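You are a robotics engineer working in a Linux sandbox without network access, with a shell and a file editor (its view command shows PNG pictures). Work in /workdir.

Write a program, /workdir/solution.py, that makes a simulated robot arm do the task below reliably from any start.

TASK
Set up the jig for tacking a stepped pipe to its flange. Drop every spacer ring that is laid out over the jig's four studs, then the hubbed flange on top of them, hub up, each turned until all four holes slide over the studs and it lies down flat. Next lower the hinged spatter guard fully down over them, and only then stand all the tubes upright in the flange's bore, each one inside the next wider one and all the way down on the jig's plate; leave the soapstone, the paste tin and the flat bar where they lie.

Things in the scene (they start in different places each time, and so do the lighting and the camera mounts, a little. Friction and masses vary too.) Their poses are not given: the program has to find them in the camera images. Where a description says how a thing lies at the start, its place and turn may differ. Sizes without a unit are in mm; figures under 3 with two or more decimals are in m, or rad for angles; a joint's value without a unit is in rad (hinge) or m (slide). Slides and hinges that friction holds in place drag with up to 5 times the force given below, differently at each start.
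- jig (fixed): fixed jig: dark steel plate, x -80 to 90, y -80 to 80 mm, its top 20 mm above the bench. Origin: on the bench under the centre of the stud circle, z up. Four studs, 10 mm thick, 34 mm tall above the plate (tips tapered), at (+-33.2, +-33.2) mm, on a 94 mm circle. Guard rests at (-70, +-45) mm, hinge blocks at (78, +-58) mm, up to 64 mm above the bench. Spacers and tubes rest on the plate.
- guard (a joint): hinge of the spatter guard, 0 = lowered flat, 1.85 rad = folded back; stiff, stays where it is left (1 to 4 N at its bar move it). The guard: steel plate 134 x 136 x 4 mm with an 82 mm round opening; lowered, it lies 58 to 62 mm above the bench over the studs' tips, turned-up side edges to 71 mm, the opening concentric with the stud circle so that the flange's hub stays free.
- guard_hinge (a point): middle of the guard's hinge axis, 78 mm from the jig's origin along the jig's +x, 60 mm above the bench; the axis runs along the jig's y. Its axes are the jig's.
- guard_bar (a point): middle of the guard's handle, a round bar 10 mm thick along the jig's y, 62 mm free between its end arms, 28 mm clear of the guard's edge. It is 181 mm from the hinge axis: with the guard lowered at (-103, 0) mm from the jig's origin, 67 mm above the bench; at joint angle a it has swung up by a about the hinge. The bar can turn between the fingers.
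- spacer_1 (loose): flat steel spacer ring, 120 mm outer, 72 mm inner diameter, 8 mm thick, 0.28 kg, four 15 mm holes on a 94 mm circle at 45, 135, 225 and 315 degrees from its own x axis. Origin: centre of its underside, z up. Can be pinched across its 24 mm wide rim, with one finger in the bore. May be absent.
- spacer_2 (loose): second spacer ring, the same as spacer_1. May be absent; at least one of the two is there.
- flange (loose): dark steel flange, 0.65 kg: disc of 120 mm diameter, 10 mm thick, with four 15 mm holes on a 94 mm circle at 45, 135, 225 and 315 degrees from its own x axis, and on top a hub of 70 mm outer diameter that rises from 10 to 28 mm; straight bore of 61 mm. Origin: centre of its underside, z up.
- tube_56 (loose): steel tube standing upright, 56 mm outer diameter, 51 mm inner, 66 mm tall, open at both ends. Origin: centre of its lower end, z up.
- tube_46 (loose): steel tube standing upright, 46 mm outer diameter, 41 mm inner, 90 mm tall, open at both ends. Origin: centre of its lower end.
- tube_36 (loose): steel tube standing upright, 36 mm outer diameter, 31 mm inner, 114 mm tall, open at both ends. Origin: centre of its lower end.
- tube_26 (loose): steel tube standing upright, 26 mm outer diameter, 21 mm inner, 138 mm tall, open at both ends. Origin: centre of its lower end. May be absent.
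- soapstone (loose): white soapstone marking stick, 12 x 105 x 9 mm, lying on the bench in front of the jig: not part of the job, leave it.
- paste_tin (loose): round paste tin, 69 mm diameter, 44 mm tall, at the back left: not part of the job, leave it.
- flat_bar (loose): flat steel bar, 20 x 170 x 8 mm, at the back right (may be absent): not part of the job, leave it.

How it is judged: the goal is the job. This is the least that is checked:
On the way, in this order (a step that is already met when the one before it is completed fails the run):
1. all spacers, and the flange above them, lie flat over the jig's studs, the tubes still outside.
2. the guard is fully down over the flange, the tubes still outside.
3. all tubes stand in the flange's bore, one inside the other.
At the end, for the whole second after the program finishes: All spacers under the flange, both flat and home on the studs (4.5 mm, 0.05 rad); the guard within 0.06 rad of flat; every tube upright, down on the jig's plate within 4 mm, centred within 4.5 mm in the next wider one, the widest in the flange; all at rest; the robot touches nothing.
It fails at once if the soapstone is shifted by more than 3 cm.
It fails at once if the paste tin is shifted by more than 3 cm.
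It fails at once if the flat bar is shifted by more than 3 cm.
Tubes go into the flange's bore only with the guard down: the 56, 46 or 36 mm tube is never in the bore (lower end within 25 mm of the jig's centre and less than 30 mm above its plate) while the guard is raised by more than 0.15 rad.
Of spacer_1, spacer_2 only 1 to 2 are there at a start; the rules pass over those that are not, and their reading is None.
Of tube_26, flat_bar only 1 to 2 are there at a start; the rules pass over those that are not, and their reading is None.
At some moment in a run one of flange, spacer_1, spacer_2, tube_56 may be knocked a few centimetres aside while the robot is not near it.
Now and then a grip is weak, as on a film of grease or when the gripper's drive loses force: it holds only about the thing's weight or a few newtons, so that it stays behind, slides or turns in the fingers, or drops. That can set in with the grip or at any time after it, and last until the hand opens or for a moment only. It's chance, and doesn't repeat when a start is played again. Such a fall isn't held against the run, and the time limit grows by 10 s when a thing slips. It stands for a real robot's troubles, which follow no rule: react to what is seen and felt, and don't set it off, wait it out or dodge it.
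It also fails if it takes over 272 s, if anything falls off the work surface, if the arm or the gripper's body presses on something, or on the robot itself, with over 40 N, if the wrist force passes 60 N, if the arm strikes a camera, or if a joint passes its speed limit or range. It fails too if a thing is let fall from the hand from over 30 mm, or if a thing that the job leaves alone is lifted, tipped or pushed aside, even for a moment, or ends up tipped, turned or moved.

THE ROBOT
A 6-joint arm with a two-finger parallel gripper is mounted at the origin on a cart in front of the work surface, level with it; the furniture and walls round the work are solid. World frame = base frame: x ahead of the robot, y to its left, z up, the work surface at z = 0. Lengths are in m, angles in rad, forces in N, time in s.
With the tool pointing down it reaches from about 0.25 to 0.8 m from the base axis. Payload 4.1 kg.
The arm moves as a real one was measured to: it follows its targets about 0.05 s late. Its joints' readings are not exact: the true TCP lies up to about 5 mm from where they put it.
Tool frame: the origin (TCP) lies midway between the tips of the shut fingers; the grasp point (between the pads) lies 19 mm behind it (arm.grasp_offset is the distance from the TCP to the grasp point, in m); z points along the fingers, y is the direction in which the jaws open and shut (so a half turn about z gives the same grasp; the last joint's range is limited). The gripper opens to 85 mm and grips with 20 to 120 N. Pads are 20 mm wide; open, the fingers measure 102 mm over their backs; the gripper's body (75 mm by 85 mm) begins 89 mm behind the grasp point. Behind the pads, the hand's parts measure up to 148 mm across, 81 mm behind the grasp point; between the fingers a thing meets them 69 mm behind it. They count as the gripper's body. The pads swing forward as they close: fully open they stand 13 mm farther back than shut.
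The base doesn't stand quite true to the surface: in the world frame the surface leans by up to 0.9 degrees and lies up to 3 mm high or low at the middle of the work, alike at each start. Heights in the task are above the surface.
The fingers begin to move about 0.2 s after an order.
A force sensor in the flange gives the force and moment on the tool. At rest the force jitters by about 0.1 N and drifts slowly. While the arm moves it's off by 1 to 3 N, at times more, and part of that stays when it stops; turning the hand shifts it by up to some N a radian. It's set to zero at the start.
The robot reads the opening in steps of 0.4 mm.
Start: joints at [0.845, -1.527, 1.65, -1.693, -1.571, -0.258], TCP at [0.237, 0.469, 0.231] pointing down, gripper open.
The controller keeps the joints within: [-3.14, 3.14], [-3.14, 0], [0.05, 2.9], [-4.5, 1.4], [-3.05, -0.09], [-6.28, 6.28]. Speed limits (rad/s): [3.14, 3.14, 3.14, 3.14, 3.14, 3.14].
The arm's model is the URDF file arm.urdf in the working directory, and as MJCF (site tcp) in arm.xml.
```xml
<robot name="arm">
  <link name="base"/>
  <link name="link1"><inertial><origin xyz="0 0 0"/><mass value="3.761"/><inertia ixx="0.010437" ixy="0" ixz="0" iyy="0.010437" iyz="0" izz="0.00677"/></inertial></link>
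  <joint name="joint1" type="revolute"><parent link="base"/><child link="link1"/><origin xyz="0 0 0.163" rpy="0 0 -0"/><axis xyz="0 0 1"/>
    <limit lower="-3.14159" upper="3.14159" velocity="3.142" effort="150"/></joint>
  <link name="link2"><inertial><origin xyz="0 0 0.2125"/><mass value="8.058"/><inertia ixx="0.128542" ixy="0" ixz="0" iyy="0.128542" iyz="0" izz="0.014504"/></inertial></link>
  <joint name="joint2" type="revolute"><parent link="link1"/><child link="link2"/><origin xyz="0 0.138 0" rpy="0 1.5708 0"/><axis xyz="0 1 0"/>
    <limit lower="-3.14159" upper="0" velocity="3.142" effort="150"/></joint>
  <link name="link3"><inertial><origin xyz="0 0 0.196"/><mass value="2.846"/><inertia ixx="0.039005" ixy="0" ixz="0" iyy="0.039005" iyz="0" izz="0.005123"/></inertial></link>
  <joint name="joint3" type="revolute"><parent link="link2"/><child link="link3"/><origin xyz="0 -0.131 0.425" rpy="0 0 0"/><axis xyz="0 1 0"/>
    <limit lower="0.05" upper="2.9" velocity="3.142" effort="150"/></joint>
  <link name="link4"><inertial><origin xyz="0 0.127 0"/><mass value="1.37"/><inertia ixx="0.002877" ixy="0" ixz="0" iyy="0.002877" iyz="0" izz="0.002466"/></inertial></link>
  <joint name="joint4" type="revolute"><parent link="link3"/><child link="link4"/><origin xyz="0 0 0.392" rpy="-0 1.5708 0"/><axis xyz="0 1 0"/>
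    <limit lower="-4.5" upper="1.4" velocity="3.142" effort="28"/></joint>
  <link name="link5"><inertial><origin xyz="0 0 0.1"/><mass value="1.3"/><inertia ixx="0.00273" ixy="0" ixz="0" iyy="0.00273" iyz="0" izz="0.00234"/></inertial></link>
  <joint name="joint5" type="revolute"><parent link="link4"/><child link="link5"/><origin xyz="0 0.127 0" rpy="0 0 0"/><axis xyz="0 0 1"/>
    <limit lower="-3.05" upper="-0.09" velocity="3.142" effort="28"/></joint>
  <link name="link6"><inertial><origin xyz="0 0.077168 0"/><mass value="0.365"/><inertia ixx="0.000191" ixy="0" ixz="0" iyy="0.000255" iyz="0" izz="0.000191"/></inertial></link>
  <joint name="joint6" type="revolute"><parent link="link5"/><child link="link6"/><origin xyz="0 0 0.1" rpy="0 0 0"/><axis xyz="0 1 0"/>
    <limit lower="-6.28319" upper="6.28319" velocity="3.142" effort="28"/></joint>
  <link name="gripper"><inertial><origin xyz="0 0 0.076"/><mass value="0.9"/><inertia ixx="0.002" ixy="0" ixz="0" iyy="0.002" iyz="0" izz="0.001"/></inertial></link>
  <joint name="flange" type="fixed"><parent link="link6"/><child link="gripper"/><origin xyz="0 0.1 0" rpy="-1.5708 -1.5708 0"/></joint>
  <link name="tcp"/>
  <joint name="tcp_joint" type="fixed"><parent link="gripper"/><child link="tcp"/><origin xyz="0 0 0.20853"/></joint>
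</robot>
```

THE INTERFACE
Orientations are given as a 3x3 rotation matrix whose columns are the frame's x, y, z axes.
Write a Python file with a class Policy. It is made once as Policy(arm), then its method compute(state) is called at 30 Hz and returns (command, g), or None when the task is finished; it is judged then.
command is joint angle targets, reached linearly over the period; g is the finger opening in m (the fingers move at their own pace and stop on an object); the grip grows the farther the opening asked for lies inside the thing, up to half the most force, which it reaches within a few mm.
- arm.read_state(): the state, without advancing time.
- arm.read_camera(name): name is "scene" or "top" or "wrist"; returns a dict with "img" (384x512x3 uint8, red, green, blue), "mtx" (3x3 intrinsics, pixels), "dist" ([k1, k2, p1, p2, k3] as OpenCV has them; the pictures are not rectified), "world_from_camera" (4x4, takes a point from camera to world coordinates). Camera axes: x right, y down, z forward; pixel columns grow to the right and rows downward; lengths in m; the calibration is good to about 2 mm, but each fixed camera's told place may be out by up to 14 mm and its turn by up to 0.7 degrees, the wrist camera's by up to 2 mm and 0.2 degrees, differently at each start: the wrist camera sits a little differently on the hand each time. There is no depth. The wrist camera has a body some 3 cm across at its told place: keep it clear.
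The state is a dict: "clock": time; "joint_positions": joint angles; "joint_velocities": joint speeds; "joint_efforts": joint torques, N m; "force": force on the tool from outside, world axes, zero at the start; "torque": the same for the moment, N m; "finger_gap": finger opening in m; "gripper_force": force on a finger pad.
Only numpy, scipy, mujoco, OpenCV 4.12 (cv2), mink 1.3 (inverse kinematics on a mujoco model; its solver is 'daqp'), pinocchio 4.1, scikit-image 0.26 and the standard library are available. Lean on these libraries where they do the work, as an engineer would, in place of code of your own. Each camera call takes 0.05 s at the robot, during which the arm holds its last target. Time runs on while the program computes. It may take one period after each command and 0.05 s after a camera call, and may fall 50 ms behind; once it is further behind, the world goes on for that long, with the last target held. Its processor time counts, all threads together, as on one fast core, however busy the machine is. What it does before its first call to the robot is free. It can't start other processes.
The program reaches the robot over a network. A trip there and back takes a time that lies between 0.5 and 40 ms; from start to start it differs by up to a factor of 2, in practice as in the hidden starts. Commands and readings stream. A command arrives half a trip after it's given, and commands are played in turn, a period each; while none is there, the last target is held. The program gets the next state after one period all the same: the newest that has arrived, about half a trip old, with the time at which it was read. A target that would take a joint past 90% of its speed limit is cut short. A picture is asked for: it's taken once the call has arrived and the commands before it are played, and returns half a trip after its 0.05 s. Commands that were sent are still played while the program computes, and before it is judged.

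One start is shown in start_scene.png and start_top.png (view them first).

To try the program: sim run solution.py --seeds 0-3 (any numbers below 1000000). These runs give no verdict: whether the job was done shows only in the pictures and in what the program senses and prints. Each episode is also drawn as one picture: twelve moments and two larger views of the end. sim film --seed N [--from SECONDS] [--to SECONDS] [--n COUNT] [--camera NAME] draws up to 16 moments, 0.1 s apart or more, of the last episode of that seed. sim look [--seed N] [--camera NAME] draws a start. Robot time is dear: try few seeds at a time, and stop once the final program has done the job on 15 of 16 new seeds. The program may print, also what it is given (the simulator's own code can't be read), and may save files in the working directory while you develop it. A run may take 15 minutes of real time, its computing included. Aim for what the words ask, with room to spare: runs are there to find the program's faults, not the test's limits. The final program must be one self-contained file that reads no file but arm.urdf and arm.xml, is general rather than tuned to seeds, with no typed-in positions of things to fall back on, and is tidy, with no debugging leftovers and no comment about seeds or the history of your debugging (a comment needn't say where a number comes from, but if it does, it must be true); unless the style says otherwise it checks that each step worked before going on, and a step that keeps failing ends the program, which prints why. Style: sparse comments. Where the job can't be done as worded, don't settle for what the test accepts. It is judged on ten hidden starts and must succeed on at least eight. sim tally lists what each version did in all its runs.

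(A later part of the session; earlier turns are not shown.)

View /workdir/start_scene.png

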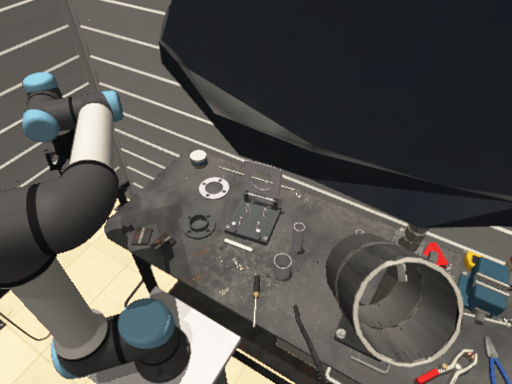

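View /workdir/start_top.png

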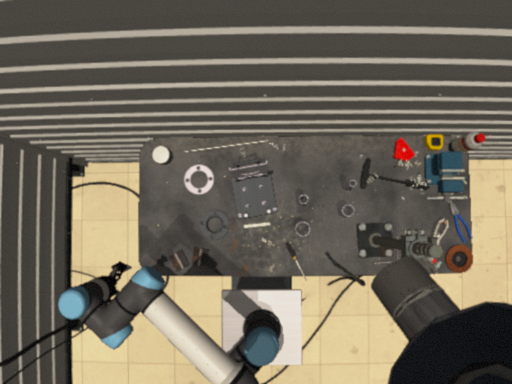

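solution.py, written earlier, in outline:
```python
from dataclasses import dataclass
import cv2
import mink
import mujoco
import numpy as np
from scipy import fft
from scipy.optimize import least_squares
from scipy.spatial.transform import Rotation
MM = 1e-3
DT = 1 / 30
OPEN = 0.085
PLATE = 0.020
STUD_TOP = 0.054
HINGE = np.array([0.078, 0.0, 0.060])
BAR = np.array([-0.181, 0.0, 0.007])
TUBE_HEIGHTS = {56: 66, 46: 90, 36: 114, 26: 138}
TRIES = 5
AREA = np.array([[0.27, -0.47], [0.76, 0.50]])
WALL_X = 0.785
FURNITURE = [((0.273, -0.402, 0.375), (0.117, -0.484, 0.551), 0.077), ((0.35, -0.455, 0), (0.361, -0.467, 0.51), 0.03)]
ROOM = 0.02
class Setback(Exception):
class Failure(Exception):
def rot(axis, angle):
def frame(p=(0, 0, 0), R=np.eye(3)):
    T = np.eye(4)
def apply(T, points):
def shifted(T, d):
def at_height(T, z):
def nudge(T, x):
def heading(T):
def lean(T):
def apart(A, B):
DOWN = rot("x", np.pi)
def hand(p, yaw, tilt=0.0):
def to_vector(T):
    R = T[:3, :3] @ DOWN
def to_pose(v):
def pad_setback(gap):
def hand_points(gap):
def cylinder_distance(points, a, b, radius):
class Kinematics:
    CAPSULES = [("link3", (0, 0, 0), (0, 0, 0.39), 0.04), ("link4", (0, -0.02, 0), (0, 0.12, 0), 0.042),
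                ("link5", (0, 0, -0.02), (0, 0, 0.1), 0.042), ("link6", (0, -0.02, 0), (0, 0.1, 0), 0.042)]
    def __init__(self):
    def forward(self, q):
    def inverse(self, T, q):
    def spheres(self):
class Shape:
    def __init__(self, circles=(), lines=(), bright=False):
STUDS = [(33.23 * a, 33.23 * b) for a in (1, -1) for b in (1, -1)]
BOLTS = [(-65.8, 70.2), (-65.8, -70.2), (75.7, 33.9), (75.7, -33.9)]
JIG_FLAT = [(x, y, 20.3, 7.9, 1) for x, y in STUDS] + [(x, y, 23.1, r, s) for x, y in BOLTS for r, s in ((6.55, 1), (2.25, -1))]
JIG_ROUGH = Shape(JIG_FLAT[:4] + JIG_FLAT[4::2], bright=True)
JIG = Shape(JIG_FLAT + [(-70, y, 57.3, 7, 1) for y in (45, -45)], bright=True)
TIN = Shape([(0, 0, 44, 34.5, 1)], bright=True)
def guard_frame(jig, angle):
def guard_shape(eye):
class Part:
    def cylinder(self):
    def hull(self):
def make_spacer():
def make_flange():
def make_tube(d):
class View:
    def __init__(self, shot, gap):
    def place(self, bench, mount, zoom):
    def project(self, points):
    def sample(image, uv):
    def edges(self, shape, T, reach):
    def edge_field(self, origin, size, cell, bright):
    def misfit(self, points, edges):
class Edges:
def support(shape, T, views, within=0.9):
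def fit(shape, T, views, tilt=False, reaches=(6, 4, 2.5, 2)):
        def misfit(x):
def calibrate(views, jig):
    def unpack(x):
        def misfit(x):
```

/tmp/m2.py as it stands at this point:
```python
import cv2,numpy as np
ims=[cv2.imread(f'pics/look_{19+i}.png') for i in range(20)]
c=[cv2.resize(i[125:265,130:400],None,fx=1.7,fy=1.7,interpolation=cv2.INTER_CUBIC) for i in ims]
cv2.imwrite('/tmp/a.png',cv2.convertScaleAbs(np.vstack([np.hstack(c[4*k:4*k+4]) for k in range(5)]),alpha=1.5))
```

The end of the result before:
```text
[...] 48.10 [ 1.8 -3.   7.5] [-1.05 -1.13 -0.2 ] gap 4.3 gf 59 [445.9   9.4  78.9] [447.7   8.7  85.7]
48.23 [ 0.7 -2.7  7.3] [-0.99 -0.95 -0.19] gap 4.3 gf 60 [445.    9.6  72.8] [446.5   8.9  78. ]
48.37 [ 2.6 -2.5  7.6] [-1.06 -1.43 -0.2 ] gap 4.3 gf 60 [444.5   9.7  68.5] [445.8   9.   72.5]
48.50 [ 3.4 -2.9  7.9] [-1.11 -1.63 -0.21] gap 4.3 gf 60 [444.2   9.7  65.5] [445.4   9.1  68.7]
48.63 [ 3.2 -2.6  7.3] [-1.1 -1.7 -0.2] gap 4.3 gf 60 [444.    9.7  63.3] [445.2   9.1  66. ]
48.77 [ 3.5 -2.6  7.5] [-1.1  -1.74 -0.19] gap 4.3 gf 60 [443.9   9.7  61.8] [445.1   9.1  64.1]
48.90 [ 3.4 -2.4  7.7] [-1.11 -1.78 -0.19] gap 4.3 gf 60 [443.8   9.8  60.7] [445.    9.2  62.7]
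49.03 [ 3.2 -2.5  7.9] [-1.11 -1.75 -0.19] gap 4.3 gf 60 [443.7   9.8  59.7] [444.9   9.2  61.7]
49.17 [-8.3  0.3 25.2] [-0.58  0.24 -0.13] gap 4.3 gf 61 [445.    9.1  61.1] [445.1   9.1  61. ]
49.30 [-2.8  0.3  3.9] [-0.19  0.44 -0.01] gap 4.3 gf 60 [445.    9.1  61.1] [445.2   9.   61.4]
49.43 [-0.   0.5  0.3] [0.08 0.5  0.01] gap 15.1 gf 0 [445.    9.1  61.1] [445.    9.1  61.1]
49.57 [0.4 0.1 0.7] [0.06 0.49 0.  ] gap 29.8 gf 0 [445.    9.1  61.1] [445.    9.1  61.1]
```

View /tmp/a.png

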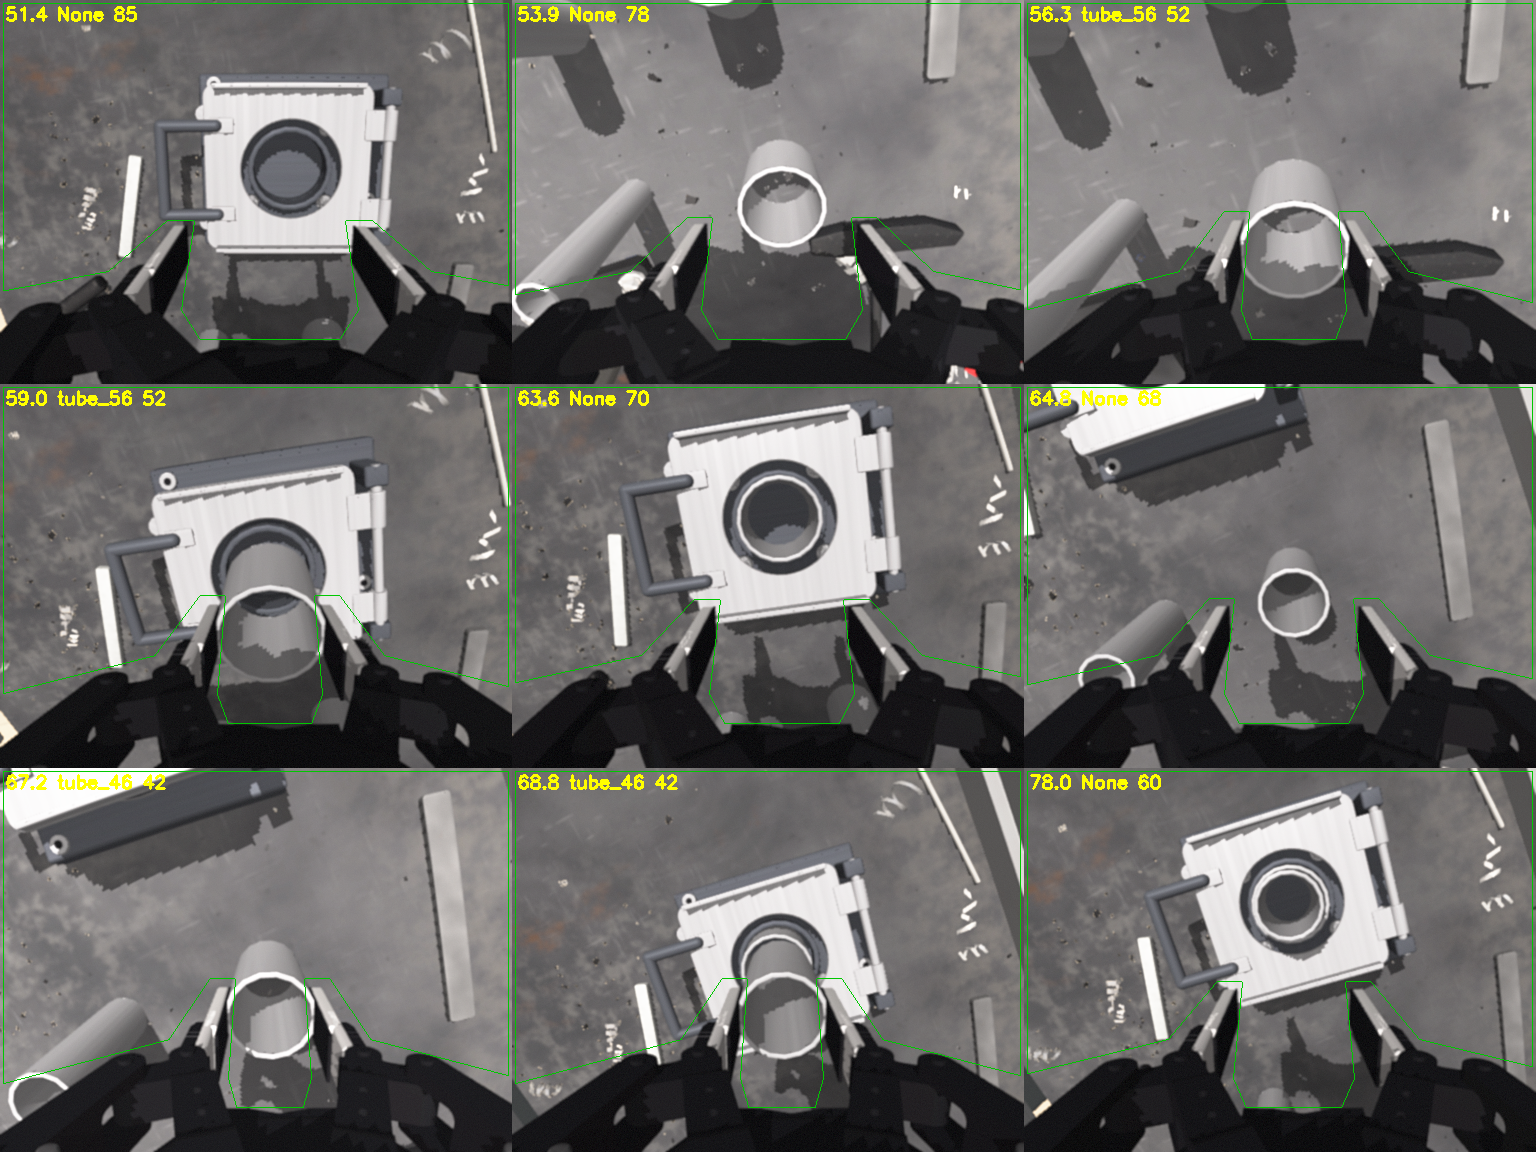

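```bash
cd /workdir; cat > dev/lib.py <<'E'
import sys;sys.path.insert(0,'/workdir')
import solution as S
from solution import *
import pickle
np.set_printoptions(precision=3,suppress=True,linewidth=170)
PARTS={p.name:p for p in [make_spacer(),make_flange()]+[make_tube(d) for d in TUBE_HEIGHTS]}
def load(seed,t):
    sh=pickle.load(open(f'/workdir/dev/d/e{seed}.pkl','rb'))[0];s=min((x for x in sh if x['name']=='wrist'),key=lambda s:abs(s['t']-t))
    return s,View(s,PARTS[s['held']].pinch if s['held'] else s['gap']).place(s['bench'],s['mount'],s['zoom'])
def draw(v,sets,c,half=90,k=4):
    im=cv2.cvtColor(cv2.resize(v.grey.clip(0,255).astype(np.uint8),None,fx=k,fy=k,interpolation=cv2.INTER_CUBIC),cv2.COLOR_GRAY2BGR)
    for P in sets:
        for u in v.project(P):cv2.circle(im,(int(k*(u[0]+.5)),int(k*(u[1]+.5))),1,(0,0,255),-1)
    im=cv2.copyMakeBorder(im,*[half*k]*4,0)
    return im[int(c[1])*k:(int(c[1])+2*half)*k,int(c[0])*k:(int(c[0])+2*half)*k]
E
cat > dev/t5.py <<'E'
from lib import *
ims=[]
for t,n,p in [(63.6,'tube_56',(.5445,-.0053,.02)),(53.9,'tube_56',(.5475,-.3464,-.0005)),(64.8,'tube_46',(.5564,-.2071,-.0005)),(28.4,'spacer',(.5453,-.0067,.02))]:
    s,v=load(2,t);P=PARTS[n];T=fit(P.outline,frame(p),[v]);print(n,T[:3,3]*1e3)
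    e=v.edges(P.outline,T,2);N=len(e.offset)
    r=np.linalg.norm(P.outline.points[:,:2],axis=1)
    for rr in np.unique(r.round(5)):
        m=abs(r-rr)<1e-4;o=e.offset[m]*e.seen[m];F=abs(np.fft.rfft(o));print(rr,o.mean(),np.argsort(-F)[:4],np.sort(-F)[:4]/len(o)*2)
for t in (56.3,59,67.2,68.8):
    s,v=load(2,t);P=PARTS[s['held']];T=s['goal']@s['grip'];r=P.radius*1e3;h=P.height*1e3
    sh=Shape([(0,0,h,r*.987,1),(0,0,h,(r-2.5)*.987,-1)],bright=True);T=fit(sh,T,[v]);print(T[:3,3]*1e3,(s['goal']@s['grip'])[:3,3]*1e3,Rotation.from_matrix(fit(sh,T,[v],True)[:3,:3]).as_rotvec())
    ims.append(draw(v,[apply(T,sh.points),apply(T,Shape([(0,0,0,r*.987,1)]).points)],(268,230)))
cv2.imwrite('/tmp/a.png',np.vstack([np.hstack(ims[:2]),np.hstack(ims[2:])]))
E
python dev/t5.py
```

View /tmp/a.png

```text
tube_56 [545.085  -5.013  16.773]
0.0255 0.08170481723352044 [19  0  1 28] [-0.197 -0.163 -0.09  -0.056]
0.028 0.03641107038856717 [19  2  0 21] [-0.2   -0.078 -0.073 -0.05 ]
tube_56 [ 547.52  -346.349   -1.269]
0.0255 0.4697071921671558 [ 0  1 19  2] [-0.939 -0.29  -0.17  -0.086]
0.028 0.35254153749026174 [ 0  1 19  2] [-0.705 -0.29  -0.243 -0.102]
tube_46 [ 556.45  -207.117   -2.64 ]
0.0205 0.19125897129543307 [ 0 17  2  1] [-0.383 -0.188 -0.111 -0.108]
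0.023 0.13813847711856436 [ 0 17  1  2] [-0.276 -0.224 -0.108 -0.097]
spacer [545.174  -5.997  18.883]
0.036 0.12808391175737294 [0 3 6 1] [-0.256 -0.141 -0.121 -0.081]
0.06 0.025728176162131907 [ 3  0  2 40] [-0.078 -0.051 -0.051 -0.047]
[ 547.703 -345.388   11.756] [ 547.515 -346.365   10.704] [ 0.002 -0.002  0.085]
[545.291  -5.24   80.006] [544.969  -6.446  78.   ] [ 0.002 -0.001  0.085]
[ 556.702 -206.259   11.062] [ 556.446 -207.123    9.358] [-0.012 -0.013 -0.052]
[545.448  -4.011  99.291] [545.083  -5.025  96.797] [ 0.001 -0.007 -0.052]
```

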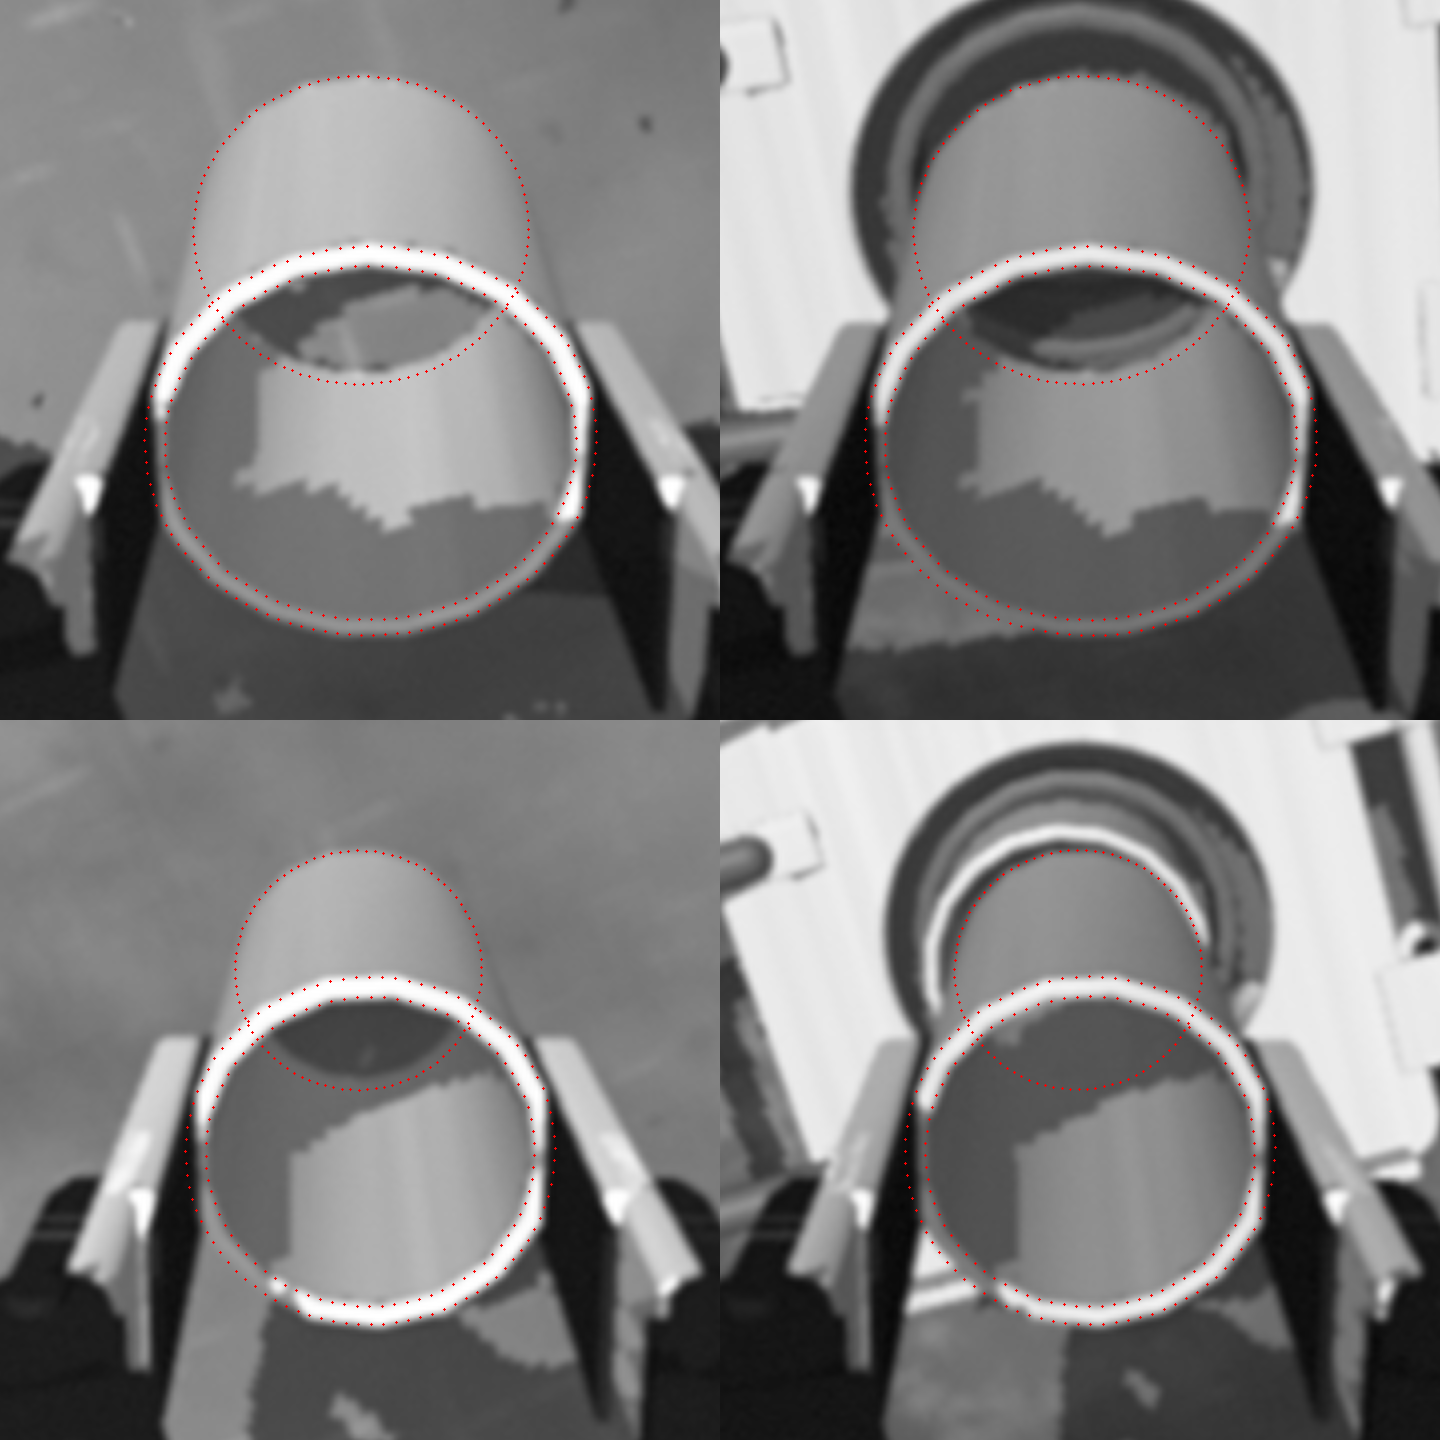

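```bash
cd /workdir; cat > dev/t6.py <<'E'
from lib import *
ims=[]
sh=Shape([(0,0,66,27.75,1),(0,0,66,25.25,-1)],bright=True)
T=frame((.545085,-.005013,.02))
for t in (51.4,63.6,68.8,78):
    s,v=load(2,t);J=s['jig'];G=Shape([(0,0,62,41,-1)],bright=True)
    print(J[:3,3]*1e3,fit(G,J,[v])[:3,3]*1e3,fit(sh,T,[v])[:3,3]*1e3, v.T[:3,3])
    ims.append(draw(v,[apply(T,sh.points),apply(J,G.points)],v.project(apply(T,[(0,0,.05)]))[0]))
cv2.imwrite('/tmp/a.png',np.vstack([np.hstack(ims[:2]),np.hstack(ims[2:])]))
E
python dev/t6.py
```

View /tmp/a.png

```text
[545.309  -6.744   0.   ] [545.107  -6.599  -2.387] [541.699   2.836  42.428] [0.529 0.044 0.349]
[545.309  -6.744   0.   ] [545.304  -6.272  -1.735] [545.095  -4.87   18.952] [0.546 0.011 0.32 ]
[545.309  -6.744   0.   ] [545.001  -6.789  -2.614] [542.796  -5.463  21.913] [0.57  0.058 0.356]
[545.309  -6.744   0.   ] [545.199  -6.45   -1.724] [544.045  -5.509  18.937] [0.548 0.012 0.344]
```

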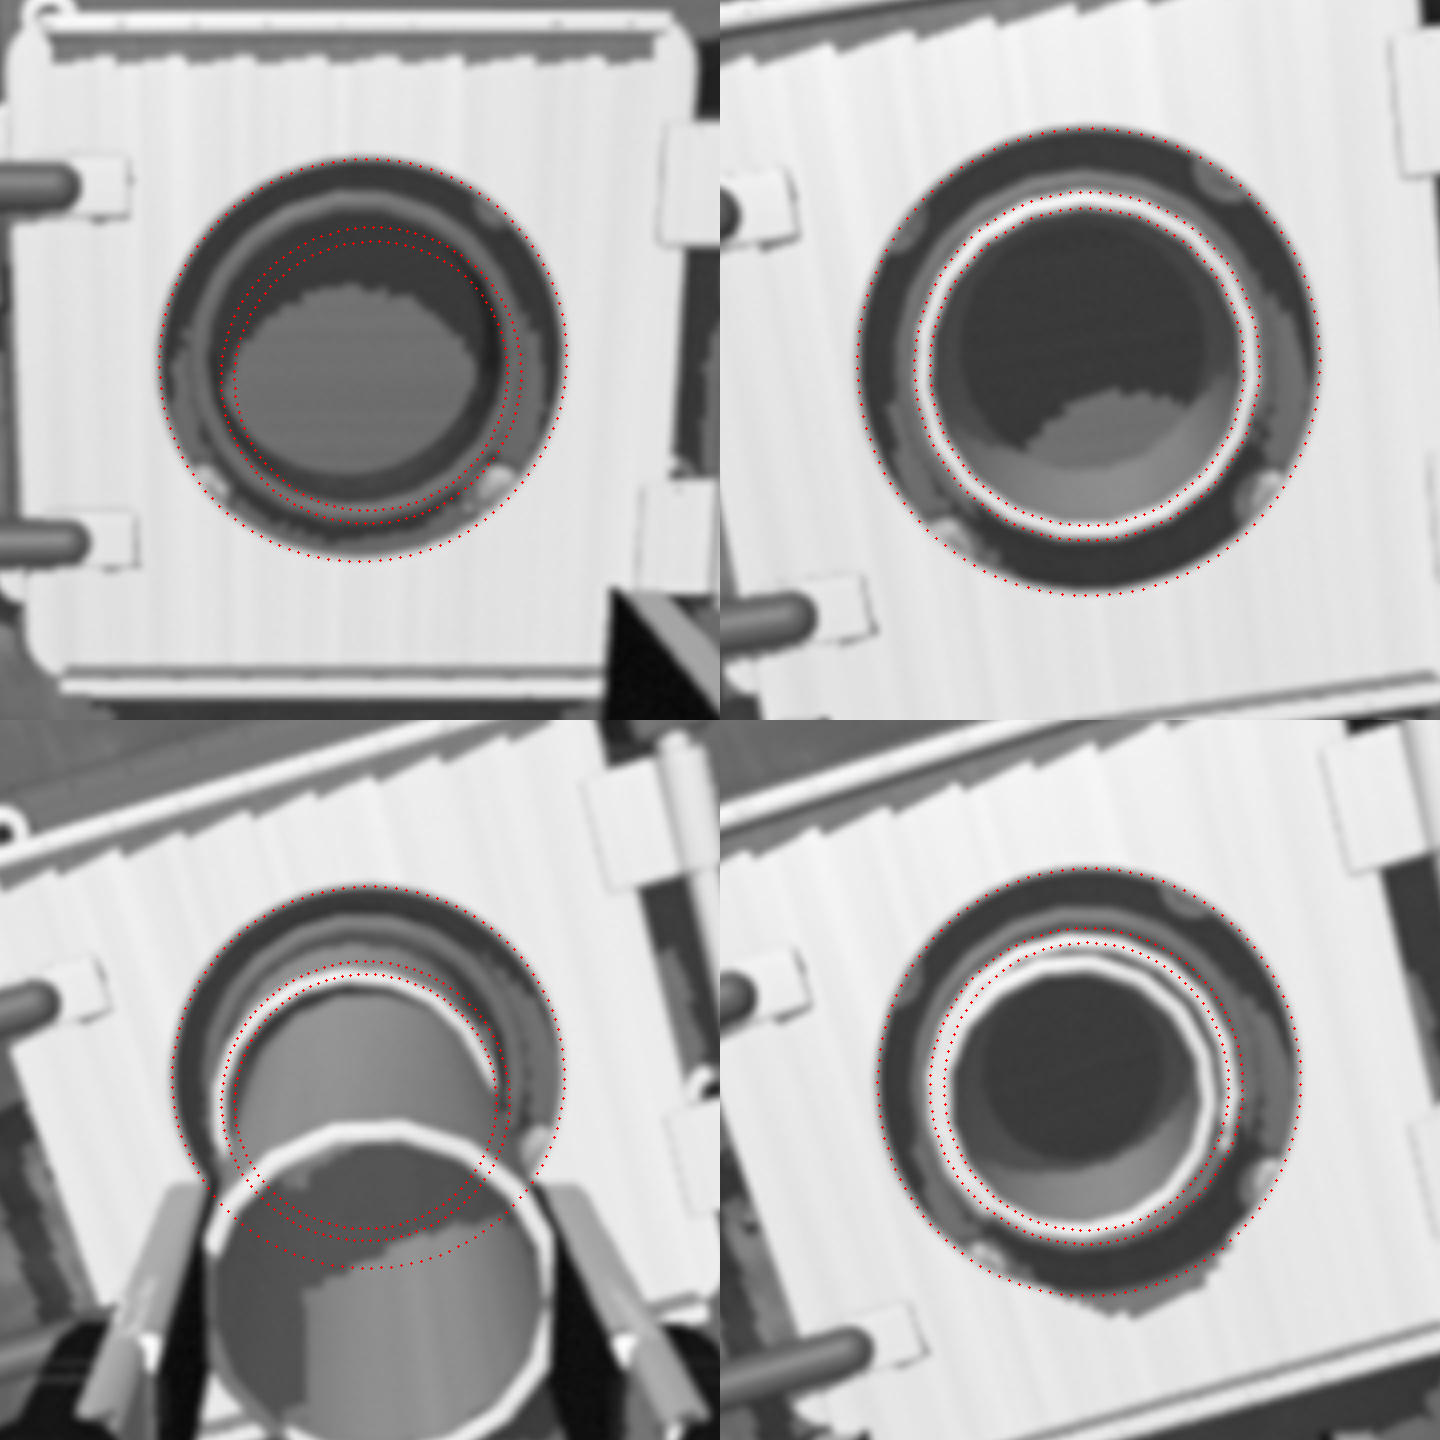

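```bash
cd /workdir; cat > dev/t5.py <<'E'
from lib import *
for sd,t,n,p in [(2,30.4,'flange',(.4547,.3781,-.002)),(1,30,'flange',(.5357,.2025,-.001)),(2,19.6,'spacer',(.4475,.2175,-.002)),(1,18.9,'spacer',(.4775,.3825,0))]:
    s,v=load(sd,t);P=PARTS[n];T=fit(P.outline,frame(p),[v]);print(n,T[:3,3]*1e3)
    e=v.edges(P.outline,T,2)
    r=np.linalg.norm(P.outline.points[:,:2],axis=1)
    for rr in np.unique(r.round(5)):
        m=abs(r-rr)<1e-4;o=e.offset[m]*e.seen[m]*e.strength[m];F=abs(np.fft.rfft(o));F[:8]=0;print(rr,np.median(o[e.seen[m]]),np.argsort(-F)[:4],np.sort(-F)[:4]/len(o)*2)
E
python dev/t5.py
```

```text
flange [454.819 378.075  -3.163]
0.0305 -0.2695558062128871 [ 8 28 14 36] [-0.118 -0.085 -0.083 -0.082]
0.035 -0.4280045832789269 [21 23 27 28] [-0.185 -0.132 -0.121 -0.096]
0.06 0.023979699800659837 [58 11 26 29] [-0.107 -0.102 -0.098 -0.084]
flange [535.46  202.587  -0.25 ]
0.0305 -0.07558502270049727 [22 23 14  8] [-0.103 -0.077 -0.076 -0.063]
0.035 0.0166355144055792 [19 34 23 15] [-0.25  -0.183 -0.178 -0.175]
0.06 -0.295198144125429 [10 30 58 28] [-0.066 -0.061 -0.056 -0.054]
spacer [447.538 217.563  -1.669]
0.036 0.22008969083607077 [ 8  9 20 15] [-0.065 -0.062 -0.044 -0.043]
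0.06 0.09220278127975812 [23 32 29 60] [-0.038 -0.038 -0.036 -0.035]
spacer [477.502 382.474   0.436]
0.036 -0.18142634840019234 [12 16 10 22] [-0.065 -0.058 -0.05  -0.046]
0.06 -0.10825482599471314 [18 16 11 28] [-0.05  -0.049 -0.047 -0.044]
```

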